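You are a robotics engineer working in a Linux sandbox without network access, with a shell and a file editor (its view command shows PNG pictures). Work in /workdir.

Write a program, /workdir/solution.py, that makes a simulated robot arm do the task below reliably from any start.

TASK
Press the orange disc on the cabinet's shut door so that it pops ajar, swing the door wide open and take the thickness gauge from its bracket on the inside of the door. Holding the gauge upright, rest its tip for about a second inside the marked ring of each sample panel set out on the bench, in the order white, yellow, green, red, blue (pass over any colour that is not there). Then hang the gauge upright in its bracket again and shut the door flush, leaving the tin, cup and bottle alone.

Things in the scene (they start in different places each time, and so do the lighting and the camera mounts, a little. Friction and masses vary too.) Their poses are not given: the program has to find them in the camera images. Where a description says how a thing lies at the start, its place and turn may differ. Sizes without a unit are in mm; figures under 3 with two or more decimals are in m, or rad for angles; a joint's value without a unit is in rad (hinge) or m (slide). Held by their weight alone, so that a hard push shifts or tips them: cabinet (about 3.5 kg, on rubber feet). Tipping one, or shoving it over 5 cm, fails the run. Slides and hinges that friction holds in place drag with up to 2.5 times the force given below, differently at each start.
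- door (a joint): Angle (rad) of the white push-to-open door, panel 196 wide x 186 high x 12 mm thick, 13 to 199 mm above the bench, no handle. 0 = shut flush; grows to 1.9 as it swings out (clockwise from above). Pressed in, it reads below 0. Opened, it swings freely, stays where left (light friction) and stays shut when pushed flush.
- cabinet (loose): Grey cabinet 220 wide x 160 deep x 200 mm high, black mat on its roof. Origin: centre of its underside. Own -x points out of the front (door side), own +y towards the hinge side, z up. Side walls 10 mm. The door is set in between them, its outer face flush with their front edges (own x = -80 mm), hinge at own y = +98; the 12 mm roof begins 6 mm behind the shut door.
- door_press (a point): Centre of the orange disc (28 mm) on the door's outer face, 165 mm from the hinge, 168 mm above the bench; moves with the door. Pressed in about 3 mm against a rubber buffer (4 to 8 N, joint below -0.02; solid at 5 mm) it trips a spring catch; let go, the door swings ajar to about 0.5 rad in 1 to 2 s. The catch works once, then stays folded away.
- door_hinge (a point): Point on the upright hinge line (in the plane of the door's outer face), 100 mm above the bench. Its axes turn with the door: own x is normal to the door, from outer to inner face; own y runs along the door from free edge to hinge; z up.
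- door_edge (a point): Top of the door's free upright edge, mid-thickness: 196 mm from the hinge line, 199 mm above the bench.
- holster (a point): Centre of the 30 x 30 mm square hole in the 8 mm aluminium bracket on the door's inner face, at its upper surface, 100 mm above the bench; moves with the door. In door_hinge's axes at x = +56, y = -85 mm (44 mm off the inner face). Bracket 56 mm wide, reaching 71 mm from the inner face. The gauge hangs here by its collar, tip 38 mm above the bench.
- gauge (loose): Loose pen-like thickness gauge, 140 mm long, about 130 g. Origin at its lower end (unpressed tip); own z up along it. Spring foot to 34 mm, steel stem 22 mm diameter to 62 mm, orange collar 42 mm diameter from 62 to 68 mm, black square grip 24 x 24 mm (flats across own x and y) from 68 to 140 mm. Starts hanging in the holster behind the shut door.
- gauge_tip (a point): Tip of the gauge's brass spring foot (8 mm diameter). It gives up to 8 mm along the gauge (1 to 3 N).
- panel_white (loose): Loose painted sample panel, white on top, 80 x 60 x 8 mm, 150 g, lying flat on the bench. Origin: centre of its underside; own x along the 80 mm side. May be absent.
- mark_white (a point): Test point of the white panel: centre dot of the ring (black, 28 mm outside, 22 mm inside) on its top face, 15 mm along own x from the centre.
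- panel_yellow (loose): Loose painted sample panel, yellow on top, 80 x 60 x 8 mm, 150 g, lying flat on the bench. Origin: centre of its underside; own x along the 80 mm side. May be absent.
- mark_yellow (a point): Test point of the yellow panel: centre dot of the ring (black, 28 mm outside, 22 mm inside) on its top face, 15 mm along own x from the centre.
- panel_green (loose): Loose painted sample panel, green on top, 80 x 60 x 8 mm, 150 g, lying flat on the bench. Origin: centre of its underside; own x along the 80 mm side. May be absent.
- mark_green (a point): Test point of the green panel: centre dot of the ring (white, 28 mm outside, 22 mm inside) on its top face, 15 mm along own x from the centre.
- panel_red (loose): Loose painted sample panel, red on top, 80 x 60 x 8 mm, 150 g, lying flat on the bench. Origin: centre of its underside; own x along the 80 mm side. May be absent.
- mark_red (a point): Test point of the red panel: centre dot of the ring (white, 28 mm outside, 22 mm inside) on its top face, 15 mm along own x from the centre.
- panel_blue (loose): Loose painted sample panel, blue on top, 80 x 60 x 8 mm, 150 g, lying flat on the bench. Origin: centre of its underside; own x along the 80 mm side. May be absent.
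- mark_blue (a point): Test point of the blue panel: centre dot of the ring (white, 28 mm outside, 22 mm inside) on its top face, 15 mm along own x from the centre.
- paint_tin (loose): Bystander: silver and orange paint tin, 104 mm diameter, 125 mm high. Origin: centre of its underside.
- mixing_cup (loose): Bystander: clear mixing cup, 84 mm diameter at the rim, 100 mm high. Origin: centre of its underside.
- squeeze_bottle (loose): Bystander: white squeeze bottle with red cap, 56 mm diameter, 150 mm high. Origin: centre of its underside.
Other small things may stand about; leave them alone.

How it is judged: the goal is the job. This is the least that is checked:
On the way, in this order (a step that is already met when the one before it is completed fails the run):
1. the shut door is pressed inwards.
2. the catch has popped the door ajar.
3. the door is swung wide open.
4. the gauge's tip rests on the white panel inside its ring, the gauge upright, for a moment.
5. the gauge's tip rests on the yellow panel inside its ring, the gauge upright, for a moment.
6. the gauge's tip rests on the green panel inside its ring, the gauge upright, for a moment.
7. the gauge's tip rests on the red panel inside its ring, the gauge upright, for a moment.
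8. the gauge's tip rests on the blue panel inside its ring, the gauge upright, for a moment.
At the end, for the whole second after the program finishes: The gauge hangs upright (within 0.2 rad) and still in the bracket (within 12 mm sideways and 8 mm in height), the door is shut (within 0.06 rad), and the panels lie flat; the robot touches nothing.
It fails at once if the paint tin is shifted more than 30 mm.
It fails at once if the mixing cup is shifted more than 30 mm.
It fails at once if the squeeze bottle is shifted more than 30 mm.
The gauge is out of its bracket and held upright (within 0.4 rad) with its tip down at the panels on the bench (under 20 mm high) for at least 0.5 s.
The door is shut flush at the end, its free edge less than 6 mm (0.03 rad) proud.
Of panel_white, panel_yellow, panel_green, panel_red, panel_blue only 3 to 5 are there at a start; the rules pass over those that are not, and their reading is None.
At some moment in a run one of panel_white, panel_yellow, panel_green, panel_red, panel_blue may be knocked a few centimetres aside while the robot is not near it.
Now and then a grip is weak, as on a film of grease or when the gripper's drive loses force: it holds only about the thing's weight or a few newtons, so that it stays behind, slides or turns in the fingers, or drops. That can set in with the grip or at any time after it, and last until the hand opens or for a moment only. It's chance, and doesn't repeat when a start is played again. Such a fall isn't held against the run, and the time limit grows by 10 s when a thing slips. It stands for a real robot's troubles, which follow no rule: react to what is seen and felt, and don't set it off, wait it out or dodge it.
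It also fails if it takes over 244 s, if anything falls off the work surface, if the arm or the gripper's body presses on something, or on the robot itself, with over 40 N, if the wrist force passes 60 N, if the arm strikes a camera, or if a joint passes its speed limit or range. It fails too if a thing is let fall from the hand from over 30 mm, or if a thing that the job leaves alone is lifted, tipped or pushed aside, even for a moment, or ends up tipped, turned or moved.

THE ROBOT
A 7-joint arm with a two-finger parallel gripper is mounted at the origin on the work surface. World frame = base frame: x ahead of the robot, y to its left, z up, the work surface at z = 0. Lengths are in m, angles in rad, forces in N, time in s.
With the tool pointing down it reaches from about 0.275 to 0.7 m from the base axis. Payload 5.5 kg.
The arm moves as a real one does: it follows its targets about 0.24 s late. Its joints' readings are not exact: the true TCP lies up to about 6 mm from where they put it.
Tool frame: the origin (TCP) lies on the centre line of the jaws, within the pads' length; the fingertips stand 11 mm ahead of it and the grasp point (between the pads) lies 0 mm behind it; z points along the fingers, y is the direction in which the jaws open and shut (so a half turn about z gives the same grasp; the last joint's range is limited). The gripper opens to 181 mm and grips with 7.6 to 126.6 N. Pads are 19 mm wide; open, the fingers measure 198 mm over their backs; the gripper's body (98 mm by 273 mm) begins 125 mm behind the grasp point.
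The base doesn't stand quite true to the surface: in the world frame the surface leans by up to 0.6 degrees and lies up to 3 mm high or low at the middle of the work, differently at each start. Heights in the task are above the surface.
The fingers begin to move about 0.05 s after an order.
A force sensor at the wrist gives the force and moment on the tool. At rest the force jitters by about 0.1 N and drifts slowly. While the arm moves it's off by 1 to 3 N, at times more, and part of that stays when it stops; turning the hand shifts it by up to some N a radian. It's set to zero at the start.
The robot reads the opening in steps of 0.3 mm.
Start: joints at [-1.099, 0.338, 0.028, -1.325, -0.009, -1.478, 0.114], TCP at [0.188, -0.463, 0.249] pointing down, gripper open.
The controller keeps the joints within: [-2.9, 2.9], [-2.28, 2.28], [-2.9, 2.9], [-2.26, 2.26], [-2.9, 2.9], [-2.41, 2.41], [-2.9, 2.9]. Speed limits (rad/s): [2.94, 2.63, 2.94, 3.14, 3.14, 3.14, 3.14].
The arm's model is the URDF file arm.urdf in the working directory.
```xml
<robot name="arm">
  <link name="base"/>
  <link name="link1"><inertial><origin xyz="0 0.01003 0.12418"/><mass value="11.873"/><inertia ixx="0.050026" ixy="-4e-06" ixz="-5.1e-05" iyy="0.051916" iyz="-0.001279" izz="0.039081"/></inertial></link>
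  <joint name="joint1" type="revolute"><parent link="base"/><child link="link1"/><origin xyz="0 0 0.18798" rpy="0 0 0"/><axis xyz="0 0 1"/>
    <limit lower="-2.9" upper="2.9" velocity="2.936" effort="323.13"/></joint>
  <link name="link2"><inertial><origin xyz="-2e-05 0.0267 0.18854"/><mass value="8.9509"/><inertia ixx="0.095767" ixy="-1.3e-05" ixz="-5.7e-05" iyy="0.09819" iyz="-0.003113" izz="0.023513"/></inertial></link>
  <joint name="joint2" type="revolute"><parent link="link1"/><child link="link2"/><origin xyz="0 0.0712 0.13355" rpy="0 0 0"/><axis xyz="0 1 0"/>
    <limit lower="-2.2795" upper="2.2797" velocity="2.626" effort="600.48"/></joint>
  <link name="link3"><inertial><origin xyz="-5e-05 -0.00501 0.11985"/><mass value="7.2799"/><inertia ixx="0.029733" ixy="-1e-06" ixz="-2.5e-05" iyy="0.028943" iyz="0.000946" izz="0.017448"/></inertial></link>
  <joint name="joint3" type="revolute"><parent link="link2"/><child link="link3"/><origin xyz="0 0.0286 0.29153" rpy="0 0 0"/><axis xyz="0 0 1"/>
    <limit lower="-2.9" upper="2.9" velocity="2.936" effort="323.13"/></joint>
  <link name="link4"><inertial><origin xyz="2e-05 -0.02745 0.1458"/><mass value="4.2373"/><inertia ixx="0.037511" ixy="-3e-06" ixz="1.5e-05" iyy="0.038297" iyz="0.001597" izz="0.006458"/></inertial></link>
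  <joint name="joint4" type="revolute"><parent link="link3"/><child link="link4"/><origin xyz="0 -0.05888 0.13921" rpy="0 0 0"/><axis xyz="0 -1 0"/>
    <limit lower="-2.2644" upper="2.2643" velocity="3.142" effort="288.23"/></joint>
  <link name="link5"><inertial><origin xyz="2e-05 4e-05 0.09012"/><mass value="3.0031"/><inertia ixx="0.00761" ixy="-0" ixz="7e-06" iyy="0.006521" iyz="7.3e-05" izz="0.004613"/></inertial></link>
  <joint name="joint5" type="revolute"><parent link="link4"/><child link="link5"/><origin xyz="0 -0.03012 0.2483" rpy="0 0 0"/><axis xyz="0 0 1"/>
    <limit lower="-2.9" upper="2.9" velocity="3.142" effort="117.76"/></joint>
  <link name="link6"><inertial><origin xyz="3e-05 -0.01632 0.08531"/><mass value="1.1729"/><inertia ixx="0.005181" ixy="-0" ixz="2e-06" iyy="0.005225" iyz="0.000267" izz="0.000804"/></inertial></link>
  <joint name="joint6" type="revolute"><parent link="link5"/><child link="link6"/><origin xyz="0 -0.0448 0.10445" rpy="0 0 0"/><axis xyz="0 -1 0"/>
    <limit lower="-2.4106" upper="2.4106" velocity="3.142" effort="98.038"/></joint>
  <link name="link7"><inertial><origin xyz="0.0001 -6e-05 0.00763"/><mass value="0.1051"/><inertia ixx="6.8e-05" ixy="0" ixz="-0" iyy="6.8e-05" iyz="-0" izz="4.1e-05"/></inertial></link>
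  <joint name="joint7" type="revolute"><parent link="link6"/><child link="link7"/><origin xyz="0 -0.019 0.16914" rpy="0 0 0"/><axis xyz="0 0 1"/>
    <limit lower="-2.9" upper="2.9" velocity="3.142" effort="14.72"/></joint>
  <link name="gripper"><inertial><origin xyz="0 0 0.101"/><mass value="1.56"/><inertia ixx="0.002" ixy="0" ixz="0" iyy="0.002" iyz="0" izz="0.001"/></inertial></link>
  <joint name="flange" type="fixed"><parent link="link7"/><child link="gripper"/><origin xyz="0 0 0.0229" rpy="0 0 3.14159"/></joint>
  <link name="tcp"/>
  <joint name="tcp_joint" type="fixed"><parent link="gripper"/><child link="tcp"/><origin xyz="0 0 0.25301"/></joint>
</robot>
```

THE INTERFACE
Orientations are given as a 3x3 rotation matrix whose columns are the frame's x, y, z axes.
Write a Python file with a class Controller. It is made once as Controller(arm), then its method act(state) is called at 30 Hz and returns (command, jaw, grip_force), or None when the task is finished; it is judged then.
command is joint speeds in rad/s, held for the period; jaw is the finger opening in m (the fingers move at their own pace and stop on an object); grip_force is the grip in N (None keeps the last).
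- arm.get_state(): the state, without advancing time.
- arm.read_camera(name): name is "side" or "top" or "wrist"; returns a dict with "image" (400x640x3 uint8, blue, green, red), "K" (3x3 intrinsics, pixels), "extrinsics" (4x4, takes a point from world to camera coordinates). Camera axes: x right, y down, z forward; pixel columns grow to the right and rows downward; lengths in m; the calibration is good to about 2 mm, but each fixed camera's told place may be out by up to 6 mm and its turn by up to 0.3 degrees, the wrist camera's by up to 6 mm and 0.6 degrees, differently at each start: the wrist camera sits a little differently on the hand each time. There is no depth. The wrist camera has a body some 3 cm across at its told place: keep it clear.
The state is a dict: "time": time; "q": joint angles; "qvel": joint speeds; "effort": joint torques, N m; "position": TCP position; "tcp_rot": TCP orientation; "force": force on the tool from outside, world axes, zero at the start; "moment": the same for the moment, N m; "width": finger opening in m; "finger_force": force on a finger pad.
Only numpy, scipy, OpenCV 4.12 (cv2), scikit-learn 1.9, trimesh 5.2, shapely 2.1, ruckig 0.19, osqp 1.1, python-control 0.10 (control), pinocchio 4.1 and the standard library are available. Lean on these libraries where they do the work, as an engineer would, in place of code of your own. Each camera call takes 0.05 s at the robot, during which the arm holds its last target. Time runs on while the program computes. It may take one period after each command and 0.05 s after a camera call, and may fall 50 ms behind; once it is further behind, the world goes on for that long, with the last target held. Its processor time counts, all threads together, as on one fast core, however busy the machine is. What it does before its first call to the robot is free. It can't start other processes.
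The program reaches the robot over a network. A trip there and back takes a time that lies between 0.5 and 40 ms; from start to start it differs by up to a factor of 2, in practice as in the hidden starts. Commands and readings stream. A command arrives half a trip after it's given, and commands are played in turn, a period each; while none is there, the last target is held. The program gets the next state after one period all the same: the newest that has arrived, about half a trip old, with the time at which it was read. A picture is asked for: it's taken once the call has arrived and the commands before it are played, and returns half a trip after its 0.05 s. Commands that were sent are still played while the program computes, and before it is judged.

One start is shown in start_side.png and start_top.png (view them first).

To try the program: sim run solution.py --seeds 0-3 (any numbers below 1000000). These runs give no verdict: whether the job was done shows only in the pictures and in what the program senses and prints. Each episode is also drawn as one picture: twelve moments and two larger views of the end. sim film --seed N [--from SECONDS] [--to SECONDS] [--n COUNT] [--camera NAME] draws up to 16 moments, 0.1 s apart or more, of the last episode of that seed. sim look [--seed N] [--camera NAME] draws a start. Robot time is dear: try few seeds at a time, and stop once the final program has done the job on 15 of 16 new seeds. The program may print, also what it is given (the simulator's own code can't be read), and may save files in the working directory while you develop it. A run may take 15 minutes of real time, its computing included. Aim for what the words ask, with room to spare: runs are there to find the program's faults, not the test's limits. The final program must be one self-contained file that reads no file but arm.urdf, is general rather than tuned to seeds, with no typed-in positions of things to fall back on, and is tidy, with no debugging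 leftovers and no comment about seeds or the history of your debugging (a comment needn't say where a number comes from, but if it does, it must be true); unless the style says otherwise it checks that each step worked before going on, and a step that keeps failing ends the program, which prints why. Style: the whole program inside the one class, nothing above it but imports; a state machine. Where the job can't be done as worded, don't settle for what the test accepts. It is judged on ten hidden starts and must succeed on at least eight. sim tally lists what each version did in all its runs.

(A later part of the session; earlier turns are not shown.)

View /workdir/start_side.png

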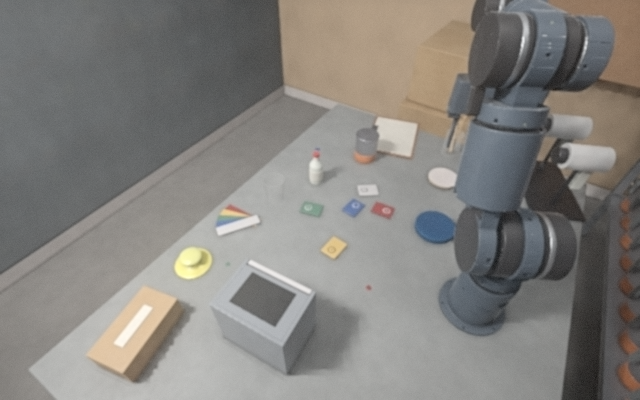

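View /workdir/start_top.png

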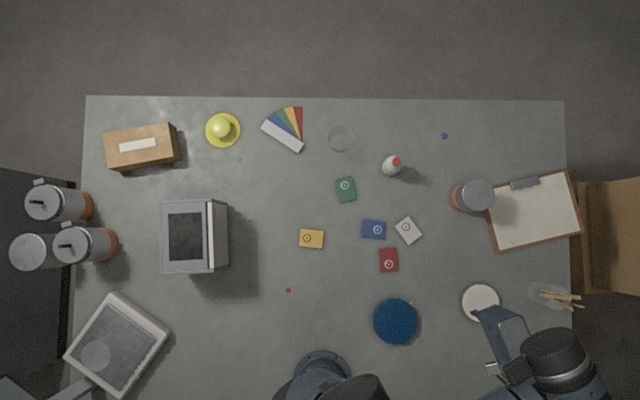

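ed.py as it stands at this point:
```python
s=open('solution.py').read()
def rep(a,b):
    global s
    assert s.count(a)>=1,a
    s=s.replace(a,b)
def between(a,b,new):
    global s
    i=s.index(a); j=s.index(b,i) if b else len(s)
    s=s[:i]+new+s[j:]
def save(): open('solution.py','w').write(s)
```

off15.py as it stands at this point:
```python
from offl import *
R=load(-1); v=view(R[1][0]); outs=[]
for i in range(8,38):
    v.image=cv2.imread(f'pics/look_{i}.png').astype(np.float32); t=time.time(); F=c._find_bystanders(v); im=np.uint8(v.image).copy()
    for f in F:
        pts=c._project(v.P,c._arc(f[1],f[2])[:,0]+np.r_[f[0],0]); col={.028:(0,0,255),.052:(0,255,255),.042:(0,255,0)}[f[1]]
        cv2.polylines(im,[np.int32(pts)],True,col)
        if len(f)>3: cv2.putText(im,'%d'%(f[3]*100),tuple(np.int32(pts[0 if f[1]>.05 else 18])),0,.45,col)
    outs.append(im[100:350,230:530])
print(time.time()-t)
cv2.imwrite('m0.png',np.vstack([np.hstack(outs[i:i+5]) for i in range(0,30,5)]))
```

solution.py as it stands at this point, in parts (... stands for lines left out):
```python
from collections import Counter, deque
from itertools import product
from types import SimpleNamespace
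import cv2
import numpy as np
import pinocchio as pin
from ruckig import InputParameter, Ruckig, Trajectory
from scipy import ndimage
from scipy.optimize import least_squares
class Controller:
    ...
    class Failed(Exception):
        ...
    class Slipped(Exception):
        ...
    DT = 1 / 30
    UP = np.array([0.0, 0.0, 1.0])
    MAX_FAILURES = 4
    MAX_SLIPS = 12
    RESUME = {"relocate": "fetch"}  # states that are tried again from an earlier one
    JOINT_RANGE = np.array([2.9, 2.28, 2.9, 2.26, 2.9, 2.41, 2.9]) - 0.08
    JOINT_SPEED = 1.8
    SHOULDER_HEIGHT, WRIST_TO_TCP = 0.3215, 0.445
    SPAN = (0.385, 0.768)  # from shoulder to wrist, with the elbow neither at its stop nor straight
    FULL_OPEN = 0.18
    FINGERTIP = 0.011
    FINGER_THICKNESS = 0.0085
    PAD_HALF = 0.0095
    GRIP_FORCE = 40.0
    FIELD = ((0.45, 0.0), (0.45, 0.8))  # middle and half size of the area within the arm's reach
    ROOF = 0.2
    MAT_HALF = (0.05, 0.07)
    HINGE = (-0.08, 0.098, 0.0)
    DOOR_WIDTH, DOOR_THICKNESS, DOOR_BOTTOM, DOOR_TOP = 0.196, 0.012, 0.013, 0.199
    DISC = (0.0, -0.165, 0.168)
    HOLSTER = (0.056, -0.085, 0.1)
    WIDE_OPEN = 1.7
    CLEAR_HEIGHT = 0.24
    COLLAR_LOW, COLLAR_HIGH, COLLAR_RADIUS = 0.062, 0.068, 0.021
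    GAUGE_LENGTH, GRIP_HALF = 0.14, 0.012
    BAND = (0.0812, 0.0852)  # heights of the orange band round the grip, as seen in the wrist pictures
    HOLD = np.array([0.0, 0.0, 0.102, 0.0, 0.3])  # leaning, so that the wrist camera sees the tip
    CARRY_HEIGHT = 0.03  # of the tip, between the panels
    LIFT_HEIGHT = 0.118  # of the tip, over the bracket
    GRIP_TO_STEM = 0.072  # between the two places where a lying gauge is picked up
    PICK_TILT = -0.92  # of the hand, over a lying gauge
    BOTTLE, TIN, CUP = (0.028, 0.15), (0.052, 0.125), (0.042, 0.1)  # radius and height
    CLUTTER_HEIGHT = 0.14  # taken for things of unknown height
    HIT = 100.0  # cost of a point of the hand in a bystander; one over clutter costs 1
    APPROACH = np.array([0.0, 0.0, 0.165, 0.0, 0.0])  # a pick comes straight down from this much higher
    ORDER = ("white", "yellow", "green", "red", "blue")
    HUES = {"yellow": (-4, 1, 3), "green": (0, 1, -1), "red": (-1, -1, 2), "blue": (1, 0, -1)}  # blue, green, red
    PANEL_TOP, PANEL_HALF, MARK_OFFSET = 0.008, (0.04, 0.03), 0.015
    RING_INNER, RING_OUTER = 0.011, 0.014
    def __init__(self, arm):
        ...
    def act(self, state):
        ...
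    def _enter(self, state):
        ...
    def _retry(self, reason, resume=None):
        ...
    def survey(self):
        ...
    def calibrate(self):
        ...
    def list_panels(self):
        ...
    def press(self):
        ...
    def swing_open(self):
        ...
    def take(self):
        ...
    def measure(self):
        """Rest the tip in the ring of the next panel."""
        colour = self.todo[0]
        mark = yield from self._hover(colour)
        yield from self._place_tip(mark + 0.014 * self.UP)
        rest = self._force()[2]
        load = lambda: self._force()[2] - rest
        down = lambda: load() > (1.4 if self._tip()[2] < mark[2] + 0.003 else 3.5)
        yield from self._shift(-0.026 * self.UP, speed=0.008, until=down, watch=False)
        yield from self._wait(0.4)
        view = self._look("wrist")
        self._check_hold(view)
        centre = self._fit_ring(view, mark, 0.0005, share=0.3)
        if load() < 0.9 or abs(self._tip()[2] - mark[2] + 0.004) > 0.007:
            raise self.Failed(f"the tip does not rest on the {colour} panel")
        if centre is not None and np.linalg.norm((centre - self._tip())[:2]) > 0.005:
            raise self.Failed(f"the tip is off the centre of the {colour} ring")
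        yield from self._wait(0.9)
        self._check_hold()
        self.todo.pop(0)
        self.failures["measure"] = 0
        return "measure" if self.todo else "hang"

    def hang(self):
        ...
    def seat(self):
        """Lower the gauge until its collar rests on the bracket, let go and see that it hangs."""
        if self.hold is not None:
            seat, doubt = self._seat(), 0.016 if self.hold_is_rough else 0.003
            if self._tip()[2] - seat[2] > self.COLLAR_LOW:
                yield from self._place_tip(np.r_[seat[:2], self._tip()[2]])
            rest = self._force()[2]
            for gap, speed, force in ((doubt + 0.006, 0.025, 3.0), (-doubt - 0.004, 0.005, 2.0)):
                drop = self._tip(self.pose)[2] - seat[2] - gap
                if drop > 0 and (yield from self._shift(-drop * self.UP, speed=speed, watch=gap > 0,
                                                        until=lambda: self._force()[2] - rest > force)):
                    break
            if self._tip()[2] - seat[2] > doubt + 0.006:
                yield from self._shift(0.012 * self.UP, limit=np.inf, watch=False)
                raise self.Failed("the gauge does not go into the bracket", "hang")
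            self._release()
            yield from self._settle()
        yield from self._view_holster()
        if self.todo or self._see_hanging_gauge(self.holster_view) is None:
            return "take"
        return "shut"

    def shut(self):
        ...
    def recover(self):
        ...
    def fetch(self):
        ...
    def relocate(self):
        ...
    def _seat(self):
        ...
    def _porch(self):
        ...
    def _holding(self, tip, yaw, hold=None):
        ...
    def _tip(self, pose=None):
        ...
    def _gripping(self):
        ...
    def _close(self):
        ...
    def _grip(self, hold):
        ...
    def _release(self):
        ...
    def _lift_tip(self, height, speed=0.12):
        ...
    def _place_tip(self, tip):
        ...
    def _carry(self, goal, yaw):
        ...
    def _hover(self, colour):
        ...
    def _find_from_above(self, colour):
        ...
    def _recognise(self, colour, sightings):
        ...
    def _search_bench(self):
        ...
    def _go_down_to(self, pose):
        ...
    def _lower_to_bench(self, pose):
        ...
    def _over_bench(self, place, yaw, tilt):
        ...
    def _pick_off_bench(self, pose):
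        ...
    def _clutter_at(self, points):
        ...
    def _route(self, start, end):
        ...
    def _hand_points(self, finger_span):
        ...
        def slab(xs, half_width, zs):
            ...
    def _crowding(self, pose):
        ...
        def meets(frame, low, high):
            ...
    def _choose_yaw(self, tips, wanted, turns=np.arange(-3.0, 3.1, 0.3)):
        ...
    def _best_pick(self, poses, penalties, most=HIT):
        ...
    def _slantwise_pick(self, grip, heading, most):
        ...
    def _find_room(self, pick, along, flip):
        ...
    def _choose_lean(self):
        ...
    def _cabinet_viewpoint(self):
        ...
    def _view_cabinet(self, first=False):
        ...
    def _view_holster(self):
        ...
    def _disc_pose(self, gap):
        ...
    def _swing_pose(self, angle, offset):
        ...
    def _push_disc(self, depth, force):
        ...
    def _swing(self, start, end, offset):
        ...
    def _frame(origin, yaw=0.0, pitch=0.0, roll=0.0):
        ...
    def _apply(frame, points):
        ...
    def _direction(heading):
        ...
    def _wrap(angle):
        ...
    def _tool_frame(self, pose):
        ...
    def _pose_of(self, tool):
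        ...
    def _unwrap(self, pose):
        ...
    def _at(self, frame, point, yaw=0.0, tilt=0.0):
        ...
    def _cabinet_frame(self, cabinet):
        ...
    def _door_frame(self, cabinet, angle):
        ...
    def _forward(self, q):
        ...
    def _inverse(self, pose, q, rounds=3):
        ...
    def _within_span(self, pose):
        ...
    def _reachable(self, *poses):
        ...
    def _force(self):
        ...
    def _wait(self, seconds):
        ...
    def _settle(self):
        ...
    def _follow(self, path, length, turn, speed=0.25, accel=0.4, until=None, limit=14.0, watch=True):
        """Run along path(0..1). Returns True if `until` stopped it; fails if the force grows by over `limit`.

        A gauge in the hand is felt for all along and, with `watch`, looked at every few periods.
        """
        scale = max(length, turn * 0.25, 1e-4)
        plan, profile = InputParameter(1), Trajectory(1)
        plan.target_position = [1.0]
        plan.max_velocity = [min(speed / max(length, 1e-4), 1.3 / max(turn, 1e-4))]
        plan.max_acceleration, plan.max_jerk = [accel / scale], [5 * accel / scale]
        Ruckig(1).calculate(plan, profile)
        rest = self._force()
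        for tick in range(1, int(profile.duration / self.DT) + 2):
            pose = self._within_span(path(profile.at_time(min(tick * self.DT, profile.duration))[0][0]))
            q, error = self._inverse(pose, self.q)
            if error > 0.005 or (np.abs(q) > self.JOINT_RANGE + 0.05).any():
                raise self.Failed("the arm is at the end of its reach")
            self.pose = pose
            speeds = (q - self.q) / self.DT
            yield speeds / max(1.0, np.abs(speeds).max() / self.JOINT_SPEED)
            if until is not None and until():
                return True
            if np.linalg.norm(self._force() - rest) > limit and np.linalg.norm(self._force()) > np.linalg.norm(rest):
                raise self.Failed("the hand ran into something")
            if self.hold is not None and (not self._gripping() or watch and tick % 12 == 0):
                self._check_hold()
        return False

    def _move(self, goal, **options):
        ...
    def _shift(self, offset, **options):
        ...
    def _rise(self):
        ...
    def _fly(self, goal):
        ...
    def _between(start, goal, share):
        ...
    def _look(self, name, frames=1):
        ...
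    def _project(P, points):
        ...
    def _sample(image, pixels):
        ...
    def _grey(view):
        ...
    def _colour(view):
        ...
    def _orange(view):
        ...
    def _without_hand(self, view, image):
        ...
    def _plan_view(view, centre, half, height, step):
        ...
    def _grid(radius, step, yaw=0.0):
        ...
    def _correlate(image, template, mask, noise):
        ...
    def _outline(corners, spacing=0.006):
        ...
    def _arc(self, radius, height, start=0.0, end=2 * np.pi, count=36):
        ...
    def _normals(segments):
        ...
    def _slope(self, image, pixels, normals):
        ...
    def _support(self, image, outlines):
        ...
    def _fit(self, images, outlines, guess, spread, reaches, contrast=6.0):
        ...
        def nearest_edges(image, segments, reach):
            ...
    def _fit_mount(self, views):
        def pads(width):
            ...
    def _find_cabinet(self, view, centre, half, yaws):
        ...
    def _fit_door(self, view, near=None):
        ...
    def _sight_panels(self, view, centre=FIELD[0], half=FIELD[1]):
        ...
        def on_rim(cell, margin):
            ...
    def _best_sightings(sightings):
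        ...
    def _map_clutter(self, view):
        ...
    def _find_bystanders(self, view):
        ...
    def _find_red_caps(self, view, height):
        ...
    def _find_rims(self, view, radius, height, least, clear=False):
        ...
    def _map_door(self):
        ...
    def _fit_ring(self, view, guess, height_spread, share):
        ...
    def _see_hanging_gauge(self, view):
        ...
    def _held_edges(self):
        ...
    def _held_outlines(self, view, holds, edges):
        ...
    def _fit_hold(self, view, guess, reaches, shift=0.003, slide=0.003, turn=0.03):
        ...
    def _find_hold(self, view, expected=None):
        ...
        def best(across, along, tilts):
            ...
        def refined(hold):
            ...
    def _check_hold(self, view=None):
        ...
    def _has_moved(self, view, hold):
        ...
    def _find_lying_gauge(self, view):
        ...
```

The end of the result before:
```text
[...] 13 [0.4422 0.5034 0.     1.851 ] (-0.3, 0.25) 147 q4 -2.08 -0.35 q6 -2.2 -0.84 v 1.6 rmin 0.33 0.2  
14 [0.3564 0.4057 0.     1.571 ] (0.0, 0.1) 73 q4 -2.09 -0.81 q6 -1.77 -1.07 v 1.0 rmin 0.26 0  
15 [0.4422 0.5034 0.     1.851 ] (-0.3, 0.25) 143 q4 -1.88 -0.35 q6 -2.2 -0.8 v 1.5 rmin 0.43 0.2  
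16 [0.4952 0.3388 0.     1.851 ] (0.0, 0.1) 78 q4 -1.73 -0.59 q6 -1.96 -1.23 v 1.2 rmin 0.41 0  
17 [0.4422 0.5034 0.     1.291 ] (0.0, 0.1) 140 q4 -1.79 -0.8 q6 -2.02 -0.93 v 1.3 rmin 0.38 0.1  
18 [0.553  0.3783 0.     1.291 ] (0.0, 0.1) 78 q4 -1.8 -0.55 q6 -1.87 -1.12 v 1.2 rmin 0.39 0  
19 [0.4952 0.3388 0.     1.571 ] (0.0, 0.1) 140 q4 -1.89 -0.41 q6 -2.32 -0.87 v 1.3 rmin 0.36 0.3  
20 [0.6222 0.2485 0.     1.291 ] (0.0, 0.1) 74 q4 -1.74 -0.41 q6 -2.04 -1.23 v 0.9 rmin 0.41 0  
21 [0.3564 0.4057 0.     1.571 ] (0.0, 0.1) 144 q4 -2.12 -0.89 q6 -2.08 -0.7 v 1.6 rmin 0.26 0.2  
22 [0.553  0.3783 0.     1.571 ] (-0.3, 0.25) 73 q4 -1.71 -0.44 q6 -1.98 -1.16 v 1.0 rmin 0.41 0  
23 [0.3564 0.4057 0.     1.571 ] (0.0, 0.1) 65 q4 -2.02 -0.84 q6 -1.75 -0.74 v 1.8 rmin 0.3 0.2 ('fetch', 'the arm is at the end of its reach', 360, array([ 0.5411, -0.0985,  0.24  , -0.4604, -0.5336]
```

```bash
cd /workdir && sed -n 356,362p solution.py; python3 dry.py 7 10 | cut -c1-400; mkdir -p old && cp solution_v9.bak old/solution.py && sed 's/^from offl import \*/from offl import *\nimport importlib.util as iu; sp=iu.spec_from_file_location("so","old\/solution.py"); solution=iu.module_from_spec(sp); sp.loader.exec_module(solution)/' dry.py > dry_old.py && python3 dry_old.py 7 10 | cut -c1-400; cat off15.py; cat offl.py
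```

```text
        self.lying = yield from self._search_bench()
        pick = self._slantwise_pick(*self.lying, most=3.0)
        if pick is None:
            return "relocate"
        yield from self._pick_off_bench(pick)
        self.hold = self._find_hold(self._look("wrist", frames=2))
        if self.hold is None:
7 [0.553  0.3783 0.     1.851 ] (-0.6, 0.35) 69 q4 -2.04 -0.43 q6 -2.07 -0.59 v 1.8 rmin 0.41 0.2 ('fetch', 'the arm is at the end of its reach', 360, array([ 0.549 , -0.033 ,  0.24  ,  0.0699, -0.6066])) (array([ 0.6153, -0.051 ,  0.008 ]), 2.9386315038585664)
8 [0.6222 0.2485 0.     1.291 ] (0.0, 0.1) 74 q4 -1.74 -0.41 q6 -2.04 -1.23 v 0.9 rmin 0.41 0  
9 [0.396  0.4508 0.     1.851 ] (0.0, 0.1) 64 q4 -2.02 -0.52 q6 -2.06 -0.77 v 1.8 rmin 0.41 0.4 ('fetch', 'the arm is at the end of its reach', 360, array([ 0.395 , -0.3066,  0.24  , -0.8573, -0.5092])) (array([ 0.4649, -0.4563,  0.008 ]), 2.7459174408133147)
7 [0.553  0.3783 0.     1.851 ] (-0.6, 0.35) 69 q4 -2.04 -0.43 q6 -2.07 -0.59 v 1.8 rmin 0.41 0.2 ('fetch', 'the arm is at the end of its reach', 352, array([ 0.549 , -0.033 ,  0.24  ,  0.0699, -0.6066])) (array([ 0.6153, -0.051 ,  0.008 ]), 2.9386315038585664)
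8 [0.6222 0.2485 0.     1.291 ] (0.0, 0.1) 74 q4 -1.74 -0.41 q6 -2.04 -1.23 v 0.9 rmin 0.41 0  
9 [0.396  0.4508 0.     1.851 ] (0.0, 0.1) 64 q4 -2.02 -0.52 q6 -2.06 -0.77 v 1.8 rmin 0.41 0.2 ('fetch', 'the arm is at the end of its reach', 352, array([ 0.395 , -0.3066,  0.24  , -0.8573, -0.5092])) (array([ 0.4649, -0.4563,  0.008 ]), 2.7459174408133147)
from offl import *
R=load(-1); v=view(R[1][0]); outs=[]
for i in range(8,38):
    v.image=cv2.imread(f'pics/look_{i}.png').astype(np.float32); t=time.time(); F=c._find_bystanders(v); im=np.uint8(v.image).copy()
    for f in F:
        pts=c._project(v.P,c._arc(f[1],f[2])[:,0]+np.r_[f[0],0]); col={.028:(0,0,255),.052:(0,255,255),.042:(0,255,0)}[f[1]]
        cv2.polylines(im,[np.int32(pts)],True,col)
        if len(f)>3: cv2.putText(im,'%d'%(f[3]*100),tuple(np.int32(pts[0 if f[1]>.05 else 18])),0,.45,col)
    outs.append(im[100:350,230:530])
print(time.time()-t)
cv2.imwrite('m0.png',np.vstack([np.hstack(outs[i:i+5]) for i in range(0,30,5)]))
import cv2,numpy as np,pickle,glob,time
from types import SimpleNamespace as NS
import solution
np.set_printoptions(precision=4,suppress=True,linewidth=150)
class C(solution.Controller):
    def _fit(s,images,outlines,*a,**k):
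        r=super()._fit(images,outlines,*a,**k); s.last=np.concatenate(outlines(r[0])).mean(1)
        if s.verbose: print('  fit',r[0],r[1].sum(),len(r[1]))
        return r
c=C(None); c.verbose=True
def load(i): return pickle.load(open(sorted(glob.glob('data/run*'))[i],'rb'))
def view(sh):
    d=dict(sh[2]); d['image']=(d['image'] if d['image'].ndim==3 else cv2.imdecode(d['image'],1)).astype(np.float32)
    for k,v in d.pop('ctx',{}).items(): setattr(c,k,v)
    return NS(**d)
def draw(v,pts,z=3,box=None):
    im=cv2.resize(np.uint8(v.image),None,fx=z,fy=z,interpolation=cv2.INTER_CUBIC)
    for p in pts: cv2.circle(im,tuple((p*z+(z-1)/2).round().astype(int)),1,(255,0,255),-1)
    return im if box is None else im[box[1]*z:box[3]*z,box[0]*z:box[2]*z]
```

```bash
cd /workdir && cat >> dry.py <<'EOF'
    if len(sys.argv)>3:
        for q_,p_ in list(zip(qs,ps))[-45::3]: print(q_,p_)
        print(d.lying)
EOF
python3 dry.py 7 8 v | cut -c1-200;python3 dry.py 23 24 v | cut -c1-200
```

```text
7 [0.553  0.3783 0.     1.851 ] (-0.6, 0.35) 69 q4 -2.04 -0.43 q6 -2.07 -0.59 v 1.8 rmin 0.41 0.2 ('fetch', 'the arm is at the end of its reach', 360, array([ 0.549 , -0.033 ,  0.24  ,  0.0699, -0.606
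[ 0.0841  0.4746  0.028  -1.1673 -0.0918 -1.5212  1.8373] [ 0.549  -0.033   0.24   -1.7226 -0.0817]
[ 0.1081  0.4678  0.028  -1.1868 -0.1219 -1.5081  1.765 ] [ 0.549  -0.033   0.24   -1.6228 -0.1109]
[ 0.1355  0.4532  0.028  -1.2211 -0.1566 -1.4828  1.6843] [ 0.549  -0.033   0.24   -1.5085 -0.1444]
[ 0.1641  0.4297  0.028  -1.2711 -0.1936 -1.4441  1.6   ] [ 0.549  -0.033   0.24   -1.3856 -0.1804]
[ 0.1915  0.3984  0.028  -1.3339 -0.2305 -1.3937  1.517 ] [ 0.549  -0.033   0.24   -1.2608 -0.2169]
[ 0.2162  0.3604  0.028  -1.4067 -0.2662 -1.3334  1.4358] [ 0.549  -0.033   0.24   -1.1361 -0.2535]
[ 0.2371  0.3167  0.028  -1.4871 -0.3001 -1.2643  1.3552] [ 0.549  -0.033   0.24   -1.0113 -0.29  ]
[ 0.2528  0.2684  0.028  -1.5728 -0.3316 -1.1875  1.2734] [ 0.549  -0.033   0.24   -0.8865 -0.3265]
[ 0.2618  0.2166  0.028  -1.6614 -0.3592 -1.1038  1.1877] [ 0.549  -0.033   0.24   -0.7618 -0.3631]
[ 0.262   0.1626  0.028  -1.7501 -0.3805 -1.014   1.094 ] [ 0.549  -0.033   0.24   -0.637  -0.3996]
[ 0.2512  0.108   0.028  -1.836  -0.3913 -0.919   0.9864] [ 0.549  -0.033   0.24   -0.5123 -0.4361]
[ 0.2267  0.055   0.028  -1.9152 -0.3841 -0.8204  0.8558] [ 0.549  -0.033   0.24   -0.3875 -0.4727]
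[ 0.1865  0.0069  0.028  -1.9824 -0.3462 -0.7225  0.6891] [ 0.549  -0.033   0.24   -0.2627 -0.5092]
[ 0.1398 -0.0258  0.028  -2.0233 -0.2765 -0.6489  0.5091] [ 0.549  -0.033   0.24   -0.138  -0.5457]
[ 0.0933 -0.0442  0.028  -2.0415 -0.185  -0.6042  0.3291] [ 0.549  -0.033   0.24   -0.0132 -0.5823]
(array([ 0.549, -0.033,  0.016]), np.float64(-5.143185307179587))
23 [0.3564 0.4057 0.     1.571 ] (0.0, 0.1) 65 q4 -2.02 -0.84 q6 -1.75 -0.74 v 1.8 rmin 0.3 0.3 ('fetch', 'the arm is at the end of its reach', 360, array([ 0.5411, -0.0985,  0.24  , -0.4604, -0.5336]
[-0.1294  0.4572  0.028  -1.1702  0.0234 -1.506  -1.3419] [ 0.5411 -0.0985  0.24    1.2362 -0.0367]
[-0.145   0.4502  0.028  -1.1787  0.0426 -1.4969 -1.2898] [ 0.5411 -0.0985  0.24    1.1671 -0.057 ]
[-0.1633  0.4382  0.028  -1.1952  0.0651 -1.4804 -1.2258] [ 0.5411 -0.0985  0.24    1.0826 -0.0817]
[-0.1835  0.4194  0.028  -1.223   0.09   -1.4535 -1.1495] [ 0.5411 -0.0985  0.24    0.9828 -0.1109]
[-0.204   0.3921  0.028  -1.2645  0.1157 -1.4136 -1.0611] [ 0.5411 -0.0985  0.24    0.8685 -0.1444]
[-0.2219  0.3569  0.028  -1.3192  0.1389 -1.3608 -0.9637] [ 0.5411 -0.0985  0.24    0.7456 -0.1804]
[-0.2344  0.316   0.028  -1.3832  0.1565 -1.298  -0.8605] [ 0.5411 -0.0985  0.24    0.6208 -0.2169]
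[-0.2394  0.2711  0.028  -1.4538  0.1664 -1.2272 -0.7505] [ 0.5411 -0.0985  0.24    0.4961 -0.2535]
[-0.2352  0.2237  0.028  -1.529   0.1657 -1.1497 -0.6296] [ 0.5411 -0.0985  0.24    0.3713 -0.29  ]
[-0.2197  0.1753  0.028  -1.607   0.1509 -1.0669 -0.4928] [ 0.5411 -0.0985  0.24    0.2465 -0.3265]
[-0.1907  0.1278  0.028  -1.6864  0.1163 -0.9811 -0.3331] [ 0.5411 -0.0985  0.24    0.1218 -0.3631]
[-0.1493  0.0862  0.028  -1.7613  0.0588 -0.9004 -0.1533] [ 0.5411 -0.0985  0.24   -0.003  -0.3996]
[-0.1035  0.0557  0.028  -1.8234 -0.0142 -0.8369  0.0267] [ 0.5411 -0.0985  0.24   -0.1277 -0.4361]
[-0.0567  0.0348  0.028  -1.8751 -0.0986 -0.7903  0.2067] [ 0.5411 -0.0985  0.24   -0.2525 -0.4727]
[-0.0105  0.0221  0.028  -1.9181 -0.1903 -0.7601  0.3867] [ 0.5411 -0.0985  0.24   -0.3773 -0.5092]
(array([ 0.5411, -0.0985,  0.016 ]), np.float64(-1.7800000000000005))
```

```bash
cd /workdir && cat > e2.py <<'EOF'
from ed import *
between('''        rest = self._force()
        for tick in range(1, int(profile''','''            if error > 0.005 or (np.abs(q)''','''        pose_at = lambda time: self._within_span(path(profile.at_time(min(time, profile.duration))[0][0]))
        rest, clock, tick = self._force(), 0.0, 0
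        while clock < profile.duration:
            wanted = self._inverse(pose_at(clock + self.DT), self.q)[0] - self.q
            clock += self.DT / max(1.0, np.abs(wanted).max() / (self.JOINT_SPEED * self.DT))  # no joint may race
            tick += 1
            pose = pose_at(clock)
            q, error = self._inverse(pose, self.q)
''')
save()
EOF
python3 e2.py; sed -n '/def _follow/,/def _move/p' solution.py; (python3 dry.py 0 50 > d1.txt & python3 dry.py 50 100 > d2.txt; wait); cat d1.txt d2.txt | wc -l; grep "('" d1.txt d2.txt | cut -c1-330
```

View /workdir/m0.png

```text
    def _follow(self, path, length, turn, speed=0.25, accel=0.4, until=None, limit=14.0, watch=True):
        """Run along path(0..1). Returns True if `until` stopped it; fails if the force grows by over `limit`.

        A gauge in the hand is felt for all along and, with `watch`, looked at every few periods.
        """
        scale = max(length, turn * 0.25, 1e-4)
        plan, profile = InputParameter(1), Trajectory(1)
        plan.target_position = [1.0]
        plan.max_velocity = [min(speed / max(length, 1e-4), 1.3 / max(turn, 1e-4))]
        plan.max_acceleration, plan.max_jerk = [accel / scale], [5 * accel / scale]
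        Ruckig(1).calculate(plan, profile)
        pose_at = lambda time: self._within_span(path(profile.at_time(min(time, profile.duration))[0][0]))
        rest, clock, tick = self._force(), 0.0, 0
        while clock < profile.duration:
            wanted = self._inverse(pose_at(clock + self.DT), self.q)[0] - self.q
            clock += self.DT / max(1.0, np.abs(wanted).max() / (self.JOINT_SPEED * self.DT))  # no joint may race
            tick += 1
            pose = pose_at(clock)
            q, error = self._inverse(pose, self.q)
            if error > 0.005 or (np.abs(q) > self.JOINT_RANGE + 0.05).any():
                raise self.Failed("the arm is at the end of its reach")
            self.pose = pose
            speeds = (q - self.q) / self.DT
            yield speeds / max(1.0, np.abs(speeds).max() / self.JOINT_SPEED)
            if until is not None and until():
                return True
            if np.linalg.norm(self._force() - rest) > limit and np.linalg.norm(self._force()) > np.linalg.norm(rest):
                raise self.Failed("the hand ran into something")
            if self.hold is not None and (not self._gripping() or watch and tick % 12 == 0):
                self._check_hold()
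        return False

    def _move(self, goal, **options):
100
d1.txt:25 [0.5572 0.2226 0.     1.851 ] (-0.3, 0.25) 40 q4 -2.09 -0.43 q6 -2.08 -0.9 v 1.3 rmin 0.41 0 ('relocate', 'there is no room to lay the gauge down', 385, array([ 0.3322, -0.2403,  0.24  ,  1.4243, -0.    ])) (array([ 0.4066, -0.0448,  0.008 ]), 5.757744105536332)
d2.txt:65 [0.5015 0.2003 0.     1.571 ] (0.0, 0.1) 40 q4 -1.75 -0.43 q6 -1.98 -1.03 v 1.8 rmin 0.41 0 ('relocate', 'there is no room to lay the gauge down', 385, array([ 0.6529, -0.1772,  0.24  ,  2.1709, -0.    ])) (array([ 0.2705, -0.2143,  0.008 ]), 0.06689436397412116)
d2.txt:71 [0.6222 0.2485 0.     1.571 ] (-0.3, 0.25) 41 q4 -1.8 -0.43 q6 -2.08 -0.86 v 1.3 rmin 0.5 0 ('relocate', 'there is no room to lay the gauge down', 385, array([ 0.3991, -0.3784,  0.24  ,  1.5798, -0.    ])) (array([ 0.3863, -0.1056,  0.008 ]), 0.24383386280161728)
d2.txt:83 [0.6222 0.2485 0.     1.571 ] (-0.3, 0.25) 41 q4 -2.07 -0.42 q6 -2.08 -0.92 v 1.3 rmin 0.41 0 ('relocate', 'there is no room to lay the gauge down', 385, array([ 0.4609, -0.3001,  0.24  ,  1.4743, -0.    ])) (array([ 0.5042, -0.1892,  0.008 ]), 3.5462773222930313)
```

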